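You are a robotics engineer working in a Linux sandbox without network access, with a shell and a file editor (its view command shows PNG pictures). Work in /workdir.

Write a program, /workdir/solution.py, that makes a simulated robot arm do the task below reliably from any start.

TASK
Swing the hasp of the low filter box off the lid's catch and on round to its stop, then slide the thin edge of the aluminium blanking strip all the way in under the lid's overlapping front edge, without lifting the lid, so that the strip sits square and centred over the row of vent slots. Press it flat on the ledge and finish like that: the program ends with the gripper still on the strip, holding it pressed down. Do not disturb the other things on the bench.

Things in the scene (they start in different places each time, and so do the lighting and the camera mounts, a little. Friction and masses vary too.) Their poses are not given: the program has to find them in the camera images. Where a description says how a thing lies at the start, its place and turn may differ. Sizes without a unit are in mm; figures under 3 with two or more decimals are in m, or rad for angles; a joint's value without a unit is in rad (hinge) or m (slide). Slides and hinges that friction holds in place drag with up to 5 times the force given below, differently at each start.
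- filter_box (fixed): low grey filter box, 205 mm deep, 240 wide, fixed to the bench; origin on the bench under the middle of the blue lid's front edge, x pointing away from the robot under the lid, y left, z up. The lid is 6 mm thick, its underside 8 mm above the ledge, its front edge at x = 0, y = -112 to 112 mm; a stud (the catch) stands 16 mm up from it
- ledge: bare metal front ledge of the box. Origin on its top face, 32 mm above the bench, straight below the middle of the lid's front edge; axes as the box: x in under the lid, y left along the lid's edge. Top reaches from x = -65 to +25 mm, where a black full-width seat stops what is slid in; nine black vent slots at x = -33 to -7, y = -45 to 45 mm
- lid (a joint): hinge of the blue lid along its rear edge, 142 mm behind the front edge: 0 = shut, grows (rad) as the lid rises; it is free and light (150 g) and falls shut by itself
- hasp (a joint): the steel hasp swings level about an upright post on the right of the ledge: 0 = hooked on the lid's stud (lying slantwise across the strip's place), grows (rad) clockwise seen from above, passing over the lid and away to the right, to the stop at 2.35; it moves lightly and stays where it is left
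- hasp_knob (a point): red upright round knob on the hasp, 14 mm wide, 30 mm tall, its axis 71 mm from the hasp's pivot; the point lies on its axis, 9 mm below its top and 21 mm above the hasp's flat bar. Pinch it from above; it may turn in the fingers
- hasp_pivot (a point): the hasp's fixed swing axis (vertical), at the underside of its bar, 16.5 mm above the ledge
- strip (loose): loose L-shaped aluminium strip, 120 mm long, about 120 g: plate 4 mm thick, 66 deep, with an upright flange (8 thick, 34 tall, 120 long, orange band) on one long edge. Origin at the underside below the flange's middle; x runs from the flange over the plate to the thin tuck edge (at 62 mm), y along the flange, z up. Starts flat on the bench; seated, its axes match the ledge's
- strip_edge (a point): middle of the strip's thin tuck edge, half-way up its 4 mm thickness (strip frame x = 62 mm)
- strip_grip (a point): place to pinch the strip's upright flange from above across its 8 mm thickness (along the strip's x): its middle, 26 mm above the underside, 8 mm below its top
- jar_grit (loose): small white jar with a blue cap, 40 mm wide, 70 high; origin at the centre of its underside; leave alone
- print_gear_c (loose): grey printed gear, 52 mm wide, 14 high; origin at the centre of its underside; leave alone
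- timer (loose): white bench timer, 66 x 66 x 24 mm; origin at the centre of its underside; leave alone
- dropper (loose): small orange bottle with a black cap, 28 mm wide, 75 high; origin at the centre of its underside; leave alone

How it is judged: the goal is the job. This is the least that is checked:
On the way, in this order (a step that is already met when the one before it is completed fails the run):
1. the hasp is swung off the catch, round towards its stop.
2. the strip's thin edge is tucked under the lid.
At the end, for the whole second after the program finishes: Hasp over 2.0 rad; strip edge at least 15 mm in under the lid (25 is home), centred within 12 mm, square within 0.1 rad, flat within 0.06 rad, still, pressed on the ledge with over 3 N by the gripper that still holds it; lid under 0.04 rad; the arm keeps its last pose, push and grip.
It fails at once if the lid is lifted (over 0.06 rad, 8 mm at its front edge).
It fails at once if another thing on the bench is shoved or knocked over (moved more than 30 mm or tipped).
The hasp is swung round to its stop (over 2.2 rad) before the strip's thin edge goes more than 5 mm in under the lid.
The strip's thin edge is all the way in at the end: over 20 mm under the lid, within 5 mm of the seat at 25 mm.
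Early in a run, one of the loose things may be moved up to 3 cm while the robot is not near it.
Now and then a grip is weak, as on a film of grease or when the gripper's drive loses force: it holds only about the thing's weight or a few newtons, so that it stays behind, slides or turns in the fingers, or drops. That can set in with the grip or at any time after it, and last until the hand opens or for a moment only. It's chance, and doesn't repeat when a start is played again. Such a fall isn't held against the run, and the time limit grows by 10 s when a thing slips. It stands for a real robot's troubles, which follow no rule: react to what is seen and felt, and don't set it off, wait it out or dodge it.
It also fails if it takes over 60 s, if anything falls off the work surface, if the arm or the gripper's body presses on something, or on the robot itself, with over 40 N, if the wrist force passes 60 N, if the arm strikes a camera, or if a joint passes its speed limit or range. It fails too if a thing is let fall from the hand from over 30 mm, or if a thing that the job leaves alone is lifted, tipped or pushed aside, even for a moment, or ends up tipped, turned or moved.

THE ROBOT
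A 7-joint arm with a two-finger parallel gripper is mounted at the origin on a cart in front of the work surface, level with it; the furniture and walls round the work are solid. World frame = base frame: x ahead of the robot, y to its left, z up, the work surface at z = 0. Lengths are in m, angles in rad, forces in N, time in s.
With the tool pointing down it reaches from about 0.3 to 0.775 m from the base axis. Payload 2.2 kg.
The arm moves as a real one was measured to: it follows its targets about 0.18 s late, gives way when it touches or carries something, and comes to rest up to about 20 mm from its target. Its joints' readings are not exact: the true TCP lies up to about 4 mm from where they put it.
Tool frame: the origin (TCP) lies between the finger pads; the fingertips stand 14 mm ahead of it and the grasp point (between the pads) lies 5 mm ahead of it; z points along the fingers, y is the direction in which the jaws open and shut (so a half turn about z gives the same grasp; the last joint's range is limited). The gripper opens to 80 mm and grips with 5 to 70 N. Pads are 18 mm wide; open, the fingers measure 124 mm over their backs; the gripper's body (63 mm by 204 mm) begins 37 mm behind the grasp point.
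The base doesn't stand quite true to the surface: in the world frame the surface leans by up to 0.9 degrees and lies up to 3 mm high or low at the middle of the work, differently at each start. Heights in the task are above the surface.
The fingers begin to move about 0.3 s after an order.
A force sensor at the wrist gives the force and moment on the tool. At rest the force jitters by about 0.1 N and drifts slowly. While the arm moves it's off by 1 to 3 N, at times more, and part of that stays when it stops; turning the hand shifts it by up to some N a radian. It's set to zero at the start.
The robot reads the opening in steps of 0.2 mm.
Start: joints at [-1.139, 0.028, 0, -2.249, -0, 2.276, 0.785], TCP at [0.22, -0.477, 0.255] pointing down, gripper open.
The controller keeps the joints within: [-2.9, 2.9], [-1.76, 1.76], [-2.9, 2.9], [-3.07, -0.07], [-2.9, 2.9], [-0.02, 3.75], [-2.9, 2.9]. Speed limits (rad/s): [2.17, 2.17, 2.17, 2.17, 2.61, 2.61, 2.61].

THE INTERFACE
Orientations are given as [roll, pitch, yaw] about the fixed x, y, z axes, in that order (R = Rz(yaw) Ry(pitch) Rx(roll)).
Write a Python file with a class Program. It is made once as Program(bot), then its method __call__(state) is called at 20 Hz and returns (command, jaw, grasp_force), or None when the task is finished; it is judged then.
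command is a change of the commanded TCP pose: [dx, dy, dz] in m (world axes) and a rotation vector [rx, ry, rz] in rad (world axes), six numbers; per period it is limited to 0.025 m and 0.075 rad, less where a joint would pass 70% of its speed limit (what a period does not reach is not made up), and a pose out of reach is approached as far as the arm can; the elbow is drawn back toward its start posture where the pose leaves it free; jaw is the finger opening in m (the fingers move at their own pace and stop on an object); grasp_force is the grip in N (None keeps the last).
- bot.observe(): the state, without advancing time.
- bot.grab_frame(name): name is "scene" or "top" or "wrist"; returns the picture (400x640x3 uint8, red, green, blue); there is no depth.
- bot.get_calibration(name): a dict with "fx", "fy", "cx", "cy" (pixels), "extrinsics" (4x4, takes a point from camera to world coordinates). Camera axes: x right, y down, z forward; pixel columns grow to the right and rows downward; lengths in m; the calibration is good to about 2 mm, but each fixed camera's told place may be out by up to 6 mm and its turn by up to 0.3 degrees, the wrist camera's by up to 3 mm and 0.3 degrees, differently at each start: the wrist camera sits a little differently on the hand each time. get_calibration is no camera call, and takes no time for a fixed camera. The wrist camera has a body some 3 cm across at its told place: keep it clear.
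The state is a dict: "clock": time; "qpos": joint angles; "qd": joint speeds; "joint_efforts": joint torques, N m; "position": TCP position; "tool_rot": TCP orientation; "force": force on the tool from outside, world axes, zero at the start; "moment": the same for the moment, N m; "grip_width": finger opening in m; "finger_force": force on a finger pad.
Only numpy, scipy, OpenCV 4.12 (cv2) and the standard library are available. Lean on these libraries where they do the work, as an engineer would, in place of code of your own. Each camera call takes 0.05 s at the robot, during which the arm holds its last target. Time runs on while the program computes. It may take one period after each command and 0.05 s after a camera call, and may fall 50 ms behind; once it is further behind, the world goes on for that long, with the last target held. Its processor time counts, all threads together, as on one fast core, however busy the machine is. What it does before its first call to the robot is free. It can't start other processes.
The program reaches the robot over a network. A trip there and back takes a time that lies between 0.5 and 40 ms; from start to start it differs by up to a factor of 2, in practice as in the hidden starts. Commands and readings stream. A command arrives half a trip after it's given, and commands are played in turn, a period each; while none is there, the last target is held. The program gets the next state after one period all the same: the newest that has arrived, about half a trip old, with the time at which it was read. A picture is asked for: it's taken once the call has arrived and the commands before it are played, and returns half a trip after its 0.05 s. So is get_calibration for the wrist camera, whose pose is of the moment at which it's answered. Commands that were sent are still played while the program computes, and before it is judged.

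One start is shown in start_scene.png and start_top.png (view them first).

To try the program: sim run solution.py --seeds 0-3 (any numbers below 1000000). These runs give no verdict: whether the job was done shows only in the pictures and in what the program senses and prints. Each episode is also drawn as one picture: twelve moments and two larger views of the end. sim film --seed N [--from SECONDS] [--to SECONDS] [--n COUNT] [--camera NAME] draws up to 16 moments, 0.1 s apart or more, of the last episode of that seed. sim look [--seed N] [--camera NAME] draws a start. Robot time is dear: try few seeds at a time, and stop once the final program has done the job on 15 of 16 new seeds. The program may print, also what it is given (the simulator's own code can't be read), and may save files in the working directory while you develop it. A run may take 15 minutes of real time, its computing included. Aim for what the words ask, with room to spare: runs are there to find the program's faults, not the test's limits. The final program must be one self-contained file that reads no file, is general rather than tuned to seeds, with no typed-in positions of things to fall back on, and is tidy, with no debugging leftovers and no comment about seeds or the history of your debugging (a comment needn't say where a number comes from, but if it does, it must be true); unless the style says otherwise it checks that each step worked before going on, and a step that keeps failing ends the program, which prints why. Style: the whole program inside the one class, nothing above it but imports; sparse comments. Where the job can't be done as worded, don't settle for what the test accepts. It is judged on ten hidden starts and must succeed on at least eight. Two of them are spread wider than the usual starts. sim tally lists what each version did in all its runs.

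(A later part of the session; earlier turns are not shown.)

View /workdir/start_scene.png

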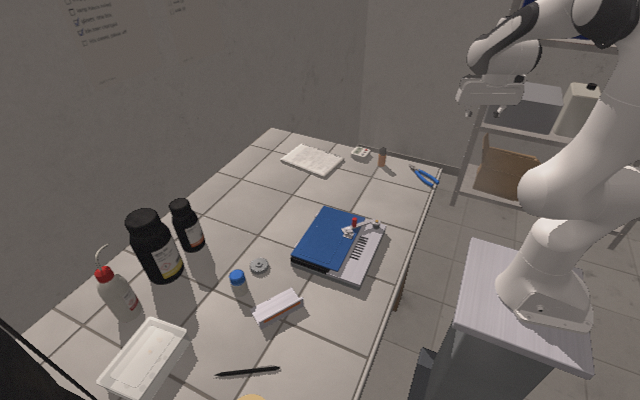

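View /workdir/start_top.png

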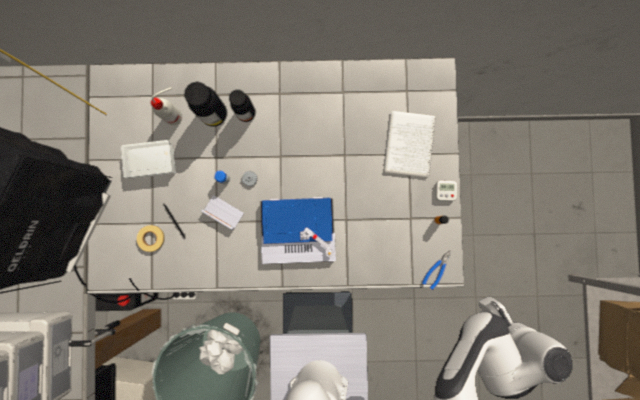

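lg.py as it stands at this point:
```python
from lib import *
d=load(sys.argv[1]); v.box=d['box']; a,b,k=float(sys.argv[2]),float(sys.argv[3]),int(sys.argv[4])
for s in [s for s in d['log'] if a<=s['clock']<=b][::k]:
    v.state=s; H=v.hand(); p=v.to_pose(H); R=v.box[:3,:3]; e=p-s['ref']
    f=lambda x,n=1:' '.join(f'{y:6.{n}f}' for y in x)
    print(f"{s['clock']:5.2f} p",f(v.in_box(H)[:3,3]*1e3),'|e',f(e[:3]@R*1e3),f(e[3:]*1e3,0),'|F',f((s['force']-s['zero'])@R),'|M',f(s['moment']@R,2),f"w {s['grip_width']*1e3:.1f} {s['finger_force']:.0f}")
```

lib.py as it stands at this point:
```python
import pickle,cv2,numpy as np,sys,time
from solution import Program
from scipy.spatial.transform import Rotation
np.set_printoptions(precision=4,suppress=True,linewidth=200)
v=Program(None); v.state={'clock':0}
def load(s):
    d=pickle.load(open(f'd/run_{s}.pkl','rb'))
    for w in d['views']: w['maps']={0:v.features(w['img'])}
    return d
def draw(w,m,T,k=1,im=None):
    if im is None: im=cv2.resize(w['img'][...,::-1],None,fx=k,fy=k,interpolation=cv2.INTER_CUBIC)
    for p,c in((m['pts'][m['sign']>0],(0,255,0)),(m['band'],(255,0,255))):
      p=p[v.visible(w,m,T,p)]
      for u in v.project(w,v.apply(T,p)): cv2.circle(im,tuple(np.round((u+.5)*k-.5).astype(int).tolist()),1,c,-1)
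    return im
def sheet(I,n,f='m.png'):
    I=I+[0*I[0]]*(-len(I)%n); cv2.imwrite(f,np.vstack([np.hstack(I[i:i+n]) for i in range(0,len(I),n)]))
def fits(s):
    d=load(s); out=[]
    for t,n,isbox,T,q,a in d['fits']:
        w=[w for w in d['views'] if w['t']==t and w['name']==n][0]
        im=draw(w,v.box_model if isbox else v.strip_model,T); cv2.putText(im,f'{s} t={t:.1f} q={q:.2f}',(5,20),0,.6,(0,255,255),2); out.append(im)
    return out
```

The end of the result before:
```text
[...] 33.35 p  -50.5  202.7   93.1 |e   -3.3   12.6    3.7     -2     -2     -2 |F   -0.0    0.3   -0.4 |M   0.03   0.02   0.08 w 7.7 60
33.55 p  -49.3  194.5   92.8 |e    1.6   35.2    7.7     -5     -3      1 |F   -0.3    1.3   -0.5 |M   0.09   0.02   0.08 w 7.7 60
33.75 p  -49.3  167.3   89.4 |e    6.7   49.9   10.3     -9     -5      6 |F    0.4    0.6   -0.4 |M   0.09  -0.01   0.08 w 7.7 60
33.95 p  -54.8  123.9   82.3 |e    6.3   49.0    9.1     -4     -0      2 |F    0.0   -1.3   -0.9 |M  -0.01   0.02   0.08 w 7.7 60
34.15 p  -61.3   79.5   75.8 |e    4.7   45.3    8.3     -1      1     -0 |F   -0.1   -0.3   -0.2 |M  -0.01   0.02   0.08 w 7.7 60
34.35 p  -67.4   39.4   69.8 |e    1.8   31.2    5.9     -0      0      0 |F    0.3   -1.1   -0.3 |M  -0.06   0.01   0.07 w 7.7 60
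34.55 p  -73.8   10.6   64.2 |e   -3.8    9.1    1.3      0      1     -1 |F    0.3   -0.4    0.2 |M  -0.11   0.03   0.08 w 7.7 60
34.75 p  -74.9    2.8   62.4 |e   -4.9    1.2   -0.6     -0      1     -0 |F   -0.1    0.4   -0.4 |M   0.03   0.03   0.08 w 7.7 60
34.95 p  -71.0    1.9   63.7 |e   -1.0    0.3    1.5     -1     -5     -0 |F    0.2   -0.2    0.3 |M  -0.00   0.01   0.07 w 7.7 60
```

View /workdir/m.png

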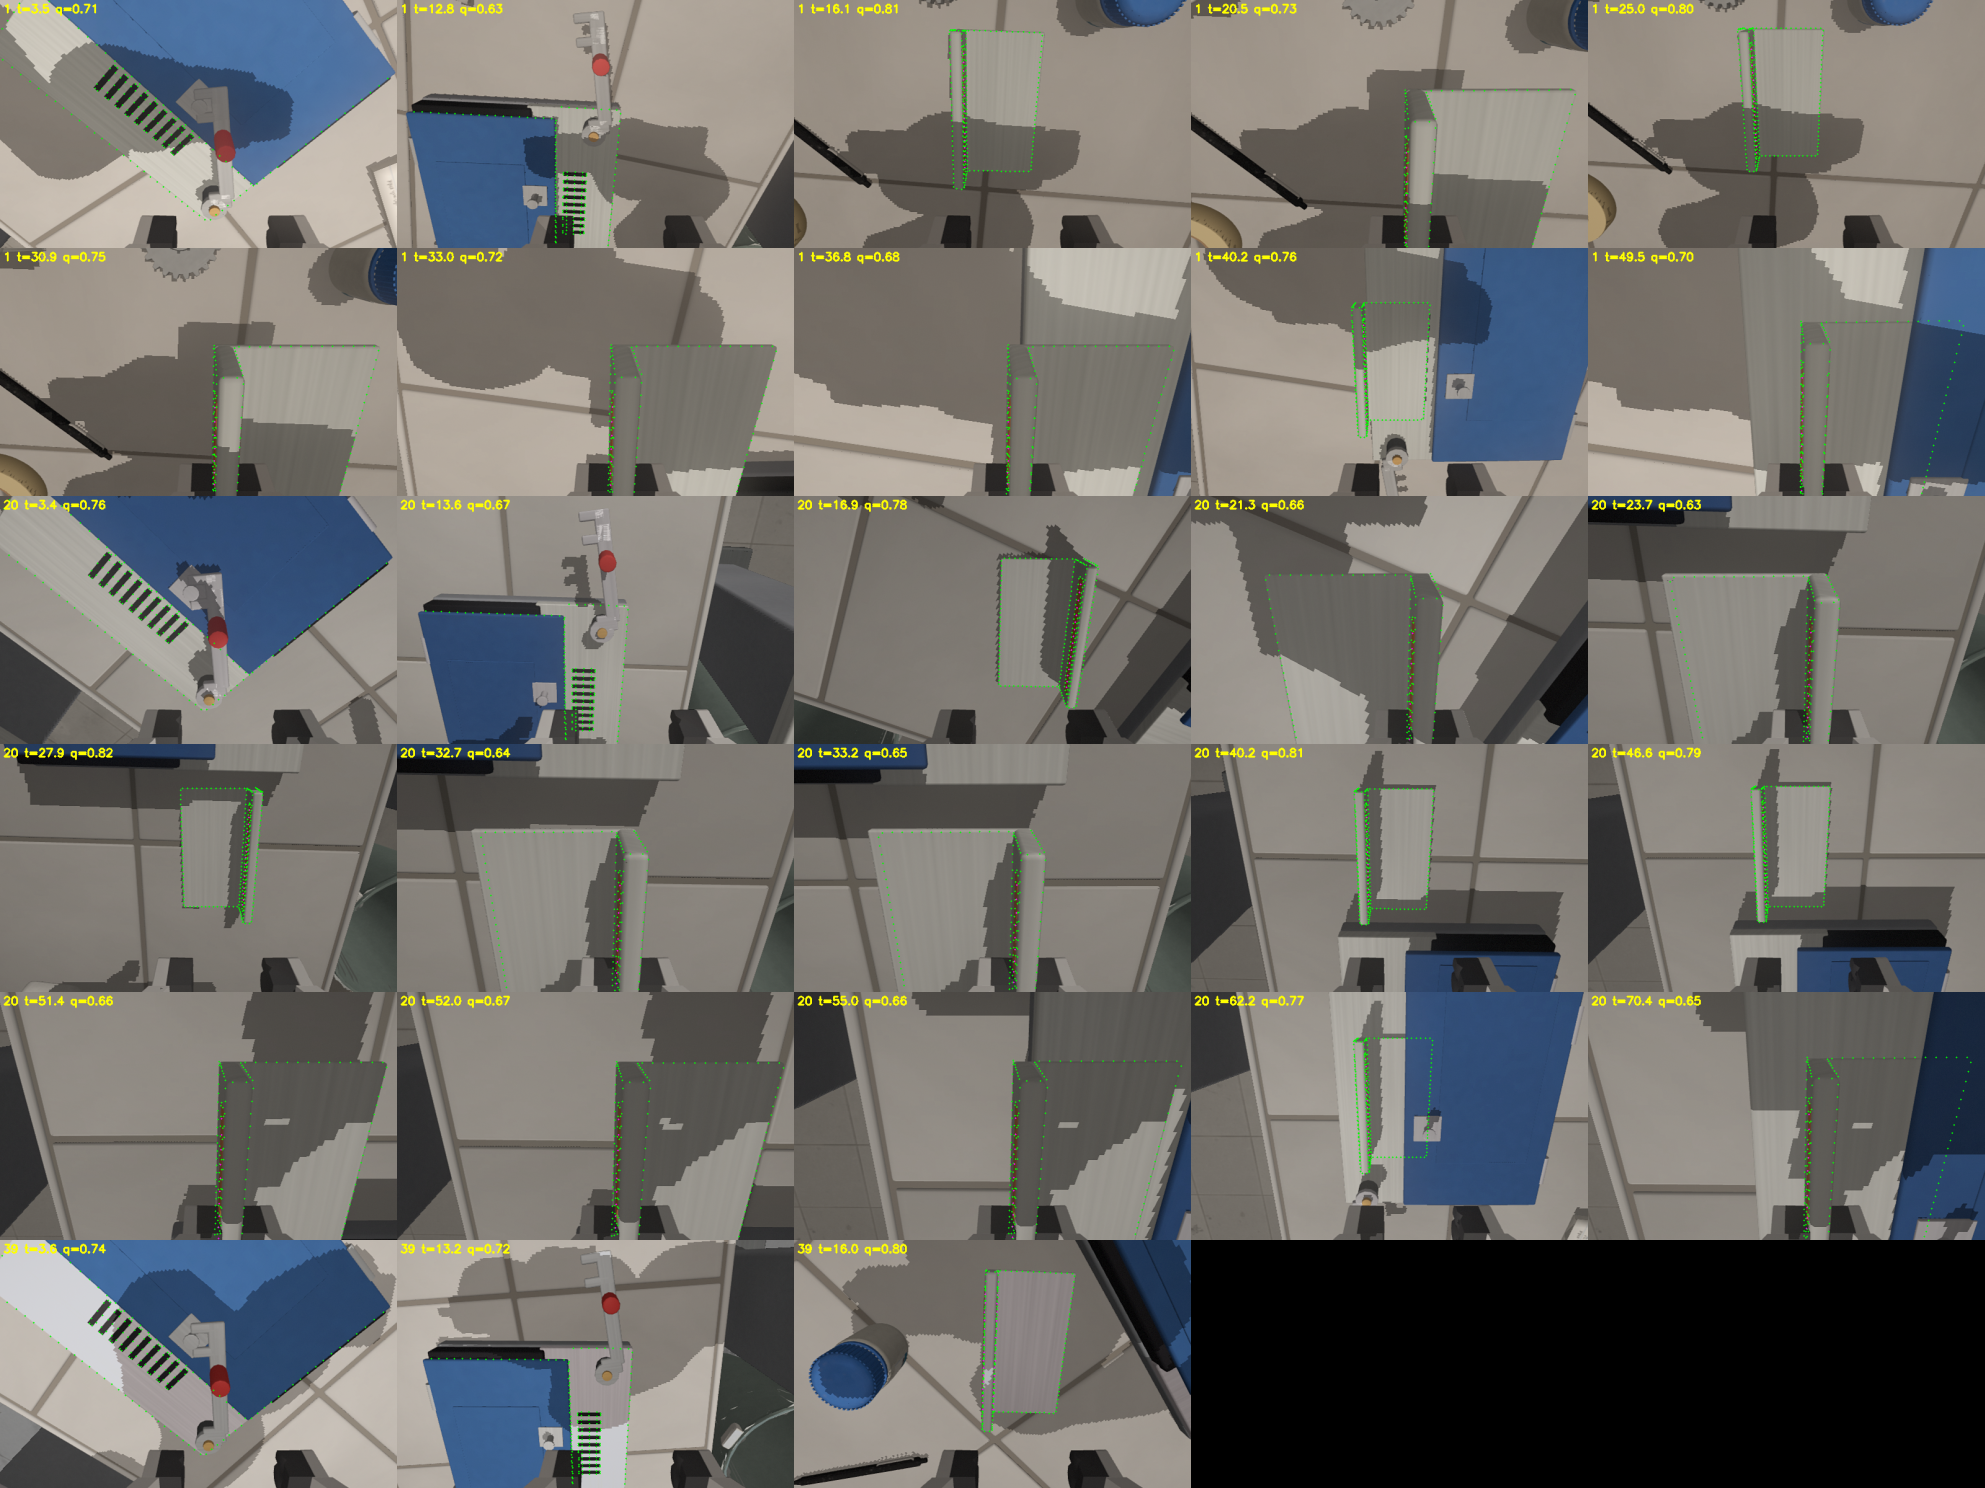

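```bash
cd /workdir; python3 lg.py 20 42.8 44.3 2; echo; python3 lg.py 20 55 60 3; echo;python3 lg.py 1 44 50 3; python3 - <<'E'
from lib import *
d=load(39); lid=v.find_lid(d['views'][0]); S=d['fits'][-1][3]
for w in d['views']:
    if w['name']=='top': print([v.apply(np.linalg.inv(S),j+(d['box']-lid)[:3,3]) for j in v.find_jars(w)])
print([(v.apply(np.linalg.inv(S),np.r_[xy,0]),s) for xy,s,_ in v.blue_rectangles(d['views'][-1],S[2,3]+.066)])
E
```

```text
42.83 p  -42.0  194.5    1.3 |e    1.4    0.5    1.3      1     -7      1 |F    0.1    0.3    0.4 |M  -0.08   0.02  -0.16 w 30.0 0
42.93 p  -42.1  194.5    1.1 |e    1.2    0.6    1.1      1     -7      1 |F    0.1    0.2    0.2 |M  -0.09   0.03  -0.17 w 30.0 0
43.03 p  -42.4  194.3    0.6 |e    0.9    0.4    0.6      0     -6      1 |F    0.2   -0.0    0.4 |M  -0.09   0.02  -0.18 w 28.4 0
43.13 p  -42.8  194.1    0.0 |e    0.6    0.1    0.1      0     -5      1 |F    0.0   -0.2    0.5 |M  -0.09   0.03  -0.17 w 20.0 0
43.23 p  -42.9  193.9   -0.2 |e    0.5   -0.0   -0.1     -0     -4      1 |F   -0.7   -0.3    0.4 |M  -0.11   0.15  -0.15 w 10.2 0
43.33 p  -42.6  194.0   -0.1 |e    0.7    0.1   -0.0     -1     -5      1 |F   -0.9   -0.3    2.5 |M  -0.12  -0.01  -0.20 w 7.7 60
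43.43 p  -42.6  194.0   -0.1 |e    0.7    0.1   -0.4     -1     -5      1 |F    0.6    0.0   -0.0 |M  -0.14  -0.13  -0.18 w 7.7 60
43.53 p  -42.6  194.1   -0.0 |e    0.8    0.2   -2.6     -1     -5      2 |F    0.6    0.3   -1.7 |M  -0.06  -0.03  -0.17 w 7.9 6
43.63 p  -42.6  194.1   -0.0 |e    0.8    0.2   -8.2     -1     -5      2 |F    0.6    0.1   -1.6 |M  -0.08  -0.06  -0.17 w 7.9 6
43.73 p  -42.6  194.1   -0.0 |e    0.8    0.4  -17.1     -1     -5      2 |F    0.5    0.1   -1.4 |M  -0.07  -0.06  -0.18 w 7.9 6
43.83 p  -42.4  194.1    0.4 |e    1.0    0.6  -28.1     -2     -5      2 |F    0.7   -0.2   -2.0 |M  -0.08  -0.07  -0.18 w 7.9 6
43.93 p  -42.1  193.8    3.6 |e    1.4    0.5  -36.7     -4     -2      1 |F   -0.3    0.6   -2.3 |M  -0.08   0.07  -0.17 w 7.9 6
44.03 p  -40.8  193.5   11.9 |e    2.8    0.3  -38.7     -6      2     -2 |F    0.8   -1.0   -1.9 |M  -0.09   0.08  -0.16 w 7.9 6
44.13 p  -37.8  193.4   24.9 |e    0.0    0.0    0.0      0      0      0 |F   -0.2    0.0   -1.2 |M  -0.11   0.02  -0.18 w 2.5 0
44.23 p  -34.7  194.1   39.3 |e    3.1    0.7   14.4      1     -4     -5 |F    0.7    0.4   -0.0 |M  -0.07   0.03  -0.20 w 0.5 0

55.01 p  -72.6    0.4   39.2 |e   -0.6    0.1   -0.2     -0     -4     -1 |F    0.0    0.0    0.0 |M  -0.13   0.03  -0.17 w 7.7 51
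55.27 p  -70.8   -0.1   40.1 |e    1.2   -0.4    0.7     -0     -8     -2 |F   -0.1   -0.1    0.1 |M  -0.10   0.06  -0.17 w 7.7 51
55.42 p  -70.8    0.4   39.9 |e    1.2    0.1    0.5      0     -7     -1 |F    0.1   -0.2   -0.1 |M  -0.10   0.05  -0.17 w 7.7 51
55.58 p  -71.6    0.7   38.6 |e    0.4    0.4   -0.8      1     -4     -1 |F    0.3   -0.3    0.1 |M  -0.10   0.03  -0.19 w 7.7 51
55.73 p  -73.1    0.7   36.3 |e   -1.1    0.4   -3.0      2      2     -1 |F   -0.2   -0.1    0.3 |M  -0.12   0.04  -0.16 w 7.7 51
55.88 p  -74.2    0.8   34.2 |e   -2.2    0.5   -5.2      3      6     -2 |F    0.1   -0.2   -0.1 |M  -0.11   0.05  -0.18 w 7.7 51
56.02 p  -73.2    0.8   32.4 |e   -1.2    0.4   -7.0      3      4     -1 |F    0.3   -0.1   -0.3 |M  -0.11   0.02  -0.17 w 7.7 51
56.17 p  -71.3    0.6   31.4 |e    0.7    0.3   -8.0      1     -3     -1 |F   -0.6   -0.1    2.6 |M  -0.06   0.00  -0.17 w 7.7 51
56.33 p  -70.7    0.5   31.0 |e   -1.1    0.2   -8.4      1     -5     -1 |F   -0.8    0.0    3.6 |M  -0.05  -0.00  -0.19 w 7.7 51
56.48 p  -70.4    0.5   31.0 |e   -4.4    0.2   -8.4      1     -6     -1 |F   -1.1   -0.4    3.5 |M  -0.07   0.07  -0.17 w 7.7 51
56.62 p  -68.1    0.4   31.0 |e   -5.7    0.1   -8.3      1     -8     -0 |F   -1.0    0.1    3.8 |M  -0.06   0.12  -0.17 w 7.7 51
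56.77 p  -64.1    0.3   31.1 |e   -5.3   -0.1   -8.3     -0    -12      1 |F   -1.3    0.2    4.4 |M  -0.06   0.23  -0.17 w 7.7 51
56.92 p  -60.2    0.2   31.1 |e   -5.0   -0.2   -8.3     -0    -12      2 |F   -1.1    0.4    4.6 |M  -0.08   0.20  -0.16 w 7.7 51
57.08 p  -56.8    0.1   31.1 |e   -5.2   -0.2   -8.3      0     -7      4 |F   -0.8   -0.1    4.2 |M  -0.11   0.06  -0.17 w 7.7 51
57.23 p  -53.1   -0.0   31.2 |e   -5.1   -0.4   -8.2      0     -5      6 |F   -0.8    0.1    3.7 |M  -0.10   0.02  -0.17 w 7.7 51
57.38 p  -49.6   -0.1   31.2 |e   -5.2   -0.4   -8.2      0     -4      7 |F   -1.1    0.1    4.2 |M  -0.11   0.01  -0.17 w 7.7 51
57.52 p  -46.3   -0.1   31.3 |e   -3.7   -0.5   -8.1      1     -3      8 |F   -1.0    0.6    4.4 |M  -0.12   0.00  -0.17 w 7.7 51
57.67 p  -43.5   -0.2   31.3 |e   -2.7   -0.5   -8.0      1     -2      9 |F   -0.8    0.2    4.5 |M  -0.11   0.01  -0.17 w 7.7 51
57.83 p  -41.6   -0.2   31.4 |e   -2.6   -0.5   -8.0      1     -1      8 |F   -1.1    0.2    4.5 |M  -0.12  -0.01  -0.18 w 7.7 51
57.98 p  -40.0    0.0   31.5 |e   -2.8   -0.3   -7.9      1     -1      4 |F   -1.2   -0.2    4.1 |M  -0.13  -0.01  -0.19 w 7.7 51
58.12 p  -38.5    0.2   31.5 |e   -3.1   -0.1   -7.8      0      0      2 |F   -2.9   -1.1    5.3 |M  -0.30   0.34  -0.12 w 7.7 51
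58.27 p  -38.4    0.1   31.6 |e   -4.8   -0.2   -7.8      1      3      3 |F   -3.3   -0.6    5.8 |M  -0.14   0.46  -0.11 w 7.7 51
58.42 p  -38.2    0.1   31.7 |e   -6.4   -0.2   -7.7      1      6      2 |F   -5.3   -0.7    6.9 |M  -0.20   0.83  -0.10 w 7.7 51
58.58 p  -38.0    0.1   31.9 |e   -8.0   -0.2   -7.5      1      9      1 |F   -7.1   -0.7    6.8 |M  -0.19   1.22  -0.07 w 7.7 51
58.73 p  -37.8    0.1   32.1 |e   -9.6   -0.2   -7.3      2     13      1 |F   -9.3   -0.7    6.9 |M  -0.26   1.72  -0.06 w 7.7 51
58.88 p  -37.6    0.1   32.3 |e   -9.4   -0.2   -7.1      2     17      1 |F  -10.5   -0.8    6.4 |M  -0.25   2.08  -0.03 w 7.7 51
59.02 p  -37.6    0.1   32.2 |e   -9.4   -0.3   -7.2      2     17      0 |F   -9.3   -0.6    6.3 |M  -0.21   1.76  -0.04 w 7.7 51
59.17 p  -37.7    0.1   32.0 |e   -9.5   -0.2   -7.4      2     17      0 |F   -9.4   -0.4    6.4 |M  -0.17   1.78  -0.03 w 7.7 51
59.33 p  -37.8    0.1   30.6 |e   -9.6   -0.2   -8.8      1     13      0 |F   -9.4   -0.2    6.2 |M  -0.14   1.72  -0.04 w 7.7 51
59.48 p  -38.1    0.2   28.6 |e   -9.9   -0.1  -10.8     -0      4      0 |F   -8.6   -0.7    6.4 |M  -0.15   1.48  -0.04 w 7.7 51
59.62 p  -38.2    0.3   27.1 |e  -10.0    0.0  -12.3     -1     -2      1 |F   -7.0   -0.5    6.3 |M  -0.17   1.27  -0.04 w 7.7 51
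59.77 p  -38.4    0.4   26.3 |e   -0.1    0.0   -0.4      0     -1     -1 |F   -8.0   -0.0   12.0 |M  -0.10   1.53  -0.06 w 7.9 20
59.92 p  -38.4    0.4   26.3 |e   -0.2    0.0   -0.4      3     -1     -2 |F   -3.6    0.4    7.9 |M  -0.05   0.63  -0.05 w 7.9 20

44.01 p  -71.3   -6.8   32.9 |e    0.2   -2.8   -0.7      0     -6      1 |F    0.2   -0.2   -0.3 |M   0.05  -0.04   0.08 w 7.7 60
44.16 p  -71.3   -6.7   32.9 |e   -0.1   -5.6   -1.3      1     -6     -3 |F    0.1   -0.6   -0.2 |M  -0.04  -0.02   0.07 w 7.7 60
44.31 p  -71.0   -5.6   32.9 |e    0.1   -5.2   -1.5      1     -6     -1 |F    0.2   -0.5   -0.7 |M  -0.10  -0.05   0.04 w 7.7 60
44.46 p  -70.4   -2.9   32.9 |e    0.8   -2.4   -1.5      1     -5      4 |F    0.1   -0.4    0.3 |M  -0.08  -0.09   0.04 w 7.7 60
44.61 p  -69.9   -0.9   32.9 |e    1.2   -0.5   -1.5      1     -4      6 |F    0.1   -0.6    0.3 |M  -0.11  -0.11   0.04 w 7.7 60
44.76 p  -69.9   -0.6   33.0 |e    1.3   -0.2   -1.4      1     -3      4 |F    0.3    0.2   -0.3 |M  -0.05  -0.18   0.08 w 7.7 60
44.91 p  -69.9   -0.6   33.0 |e    1.3   -0.1   -1.3      1     -2      3 |F    0.2    0.2    0.0 |M  -0.03  -0.16   0.07 w 7.7 60
45.06 p  -69.9   -0.5   33.0 |e    1.3   -0.1   -1.4      1     -2      2 |F    0.0    0.2    0.2 |M  -0.03  -0.12   0.08 w 7.7 60
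45.21 p  -69.9   -0.5   33.0 |e    1.3   -0.0   -1.4      1     -2      1 |F   -0.2    0.3    0.6 |M  -0.02  -0.12   0.09 w 7.7 60
45.36 p  -70.0   -0.5   32.8 |e    1.2   -0.0   -1.6      1     -2      1 |F   -0.2    0.3    1.9 |M  -0.01  -0.15   0.10 w 7.7 60
45.51 p  -70.0   -0.4   32.7 |e    1.2    0.0   -1.7      0     -1      1 |F   -0.4    0.3    2.7 |M  -0.01  -0.18   0.10 w 7.7 60
45.66 p  -70.0   -0.4   32.6 |e   -1.3    0.0   -1.7      0     -1      0 |F   -0.6    0.3    3.6 |M   0.00  -0.14   0.10 w 7.7 60
45.81 p  -70.1   -0.4   32.6 |e   -4.9    0.0   -1.7      0     -1      0 |F   -0.8    0.2    4.0 |M  -0.01  -0.11   0.10 w 7.7 60
45.96 p  -70.0   -0.3   32.6 |e   -8.4    0.1   -1.7      0     -1     -0 |F   -1.4    0.1    4.1 |M  -0.03  -0.00   0.09 w 7.7 60
46.11 p  -68.1   -0.1   32.7 |e  -10.1    0.3   -1.7     -0     -3     -1 |F   -1.6    0.9    3.8 |M   0.01   0.08   0.08 w 7.7 60
46.26 p  -63.3    0.0   32.8 |e   -8.9    0.5   -1.6     -0     -2     -0 |F   -1.8    0.5    4.4 |M   0.02   0.04   0.08 w 7.7 60
46.41 p  -57.5   -0.1   32.9 |e   -6.7    0.3   -1.5     -1     -1      1 |F   -1.8    1.2    4.1 |M   0.05   0.00   0.08 w 7.7 60
46.56 p  -52.8   -0.5   32.9 |e   -5.7   -0.1   -1.4     -1     -1      1 |F   -1.7    0.5    4.5 |M   0.04  -0.00   0.08 w 7.7 60
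46.71 p  -49.5   -0.8   33.0 |e   -5.9   -0.4   -1.3     -1     -1      1 |F   -1.5    0.5    4.0 |M   0.05   0.00   0.08 w 7.7 60
46.86 p  -46.3   -0.9   33.1 |e   -4.5   -0.5   -1.3     -1     -0      1 |F   -1.4    0.7    4.1 |M   0.03  -0.01   0.08 w 7.7 60
47.01 p  -43.2   -0.9   33.1 |e   -3.3   -0.5   -1.2     -2      0      1 |F   -1.8    0.5    4.5 |M   0.05  -0.02   0.08 w 7.7 60
47.16 p  -41.0   -0.9   33.2 |e   -2.8   -0.5   -1.2     -2     -0      1 |F   -1.6    0.7    4.3 |M   0.04  -0.01   0.09 w 7.7 60
47.31 p  -39.3   -1.0   33.2 |e   -2.9   -0.5   -1.1     -2      0      1 |F   -1.7    0.6    4.1 |M   0.02  -0.00   0.08 w 7.7 60
47.46 p  -38.3   -1.0   33.3 |e   -3.7   -0.6   -1.0     -2      2      1 |F   -3.4   -0.3    5.4 |M  -0.12   0.31   0.15 w 7.7 60
47.61 p  -38.1   -1.1   33.6 |e   -5.4   -0.6   -0.8     -2      5      1 |F   -4.3   -0.6    5.1 |M  -0.18   0.54   0.16 w 7.7 60
47.76 p  -37.9   -1.1   33.8 |e   -6.9   -0.7   -0.5     -1      8      1 |F   -6.1   -0.7    5.7 |M  -0.30   0.94   0.22 w 7.7 60
47.91 p  -37.7   -1.2   34.1 |e   -8.5   -0.8   -0.2     -1     11      1 |F   -8.0   -0.3    6.1 |M  -0.25   1.39   0.24 w 7.7 60
48.06 p  -37.5   -1.3   34.4 |e   -9.5   -0.8    0.1     -1     15      1 |F  -10.2   -0.1    6.8 |M  -0.18   1.91   0.23 w 7.7 60
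48.21 p  -37.4   -1.3   34.6 |e   -9.4   -0.9    0.3     -1     17      1 |F  -10.5   -0.0    6.6 |M  -0.23   2.05   0.24 w 7.7 60
48.36 p  -37.4   -1.3   34.6 |e   -9.5   -0.8    0.2     -1     17      1 |F  -10.9   -0.2    7.2 |M  -0.26   2.06   0.24 w 7.7 60
48.51 p  -37.5   -1.3   34.5 |e   -9.5   -0.8    0.1     -1     17      1 |F  -10.8   -0.3    7.7 |M  -0.29   2.04   0.23 w 7.7 60
48.66 p  -37.8   -1.2   33.6 |e   -9.8   -0.7   -0.7     -1     11      1 |F  -12.7   -0.3   10.6 |M  -0.25   2.21   0.22 w 7.7 60
48.81 p  -38.0   -1.1   33.2 |e  -10.1   -0.7   -1.1     -2      2      1 |F  -12.3   -0.1   13.1 |M  -0.12   2.20   0.24 w 7.7 60
48.96 p  -38.1   -1.1   33.2 |e  -10.1   -0.6   -1.1     -2     -2      1 |F  -10.1   -0.5   11.2 |M  -0.14   1.83   0.24 w 7.7 60
49.11 p  -38.1   -1.0   33.2 |e  -10.2   -0.6   -1.1     -2     -3      1 |F   -8.5   -0.8   10.0 |M  -0.20   1.53   0.22 w 7.7 60
49.26 p  -38.2   -1.0   33.2 |e  -10.2   -0.6   -1.2     -2     -4      1 |F   -7.0   -1.0    9.2 |M  -0.24   1.28   0.23 w 7.7 60
49.41 p  -38.2   -1.0   33.2 |e  -10.2   -0.6   -1.2     -2     -5      1 |F   -6.3   -1.2    8.7 |M  -0.26   1.11   0.23 w 7.7 60
49.68 p  -38.2   -1.0   33.2 |e  -10.2   -0.6   -1.2     -2     -5      1 |F   -5.9   -1.3    8.8 |M  -0.28   1.05   0.23 w 7.7 60
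49.83 p  -38.2   -1.0   33.2 |e  -10.2   -0.6   -1.2     -2     -6      1 |F   -5.9   -1.3    8.9 |M  -0.26   1.06   0.22 w 7.7 60
[array([-0.0841, -0.003 ,  0.0669])]
[array([-0.0841, -0.003 ,  0.0669])]
[(array([-0.0487,  0.0125, -0.0003]), array([0.0007, 0.0047])), (array([-0.0834, -0.0023, -0.0006]), array([0.0387, 0.0506])), (array([0.1057, 0.0458, 0.0005]), array([0.032 , 0.1073]))]
```

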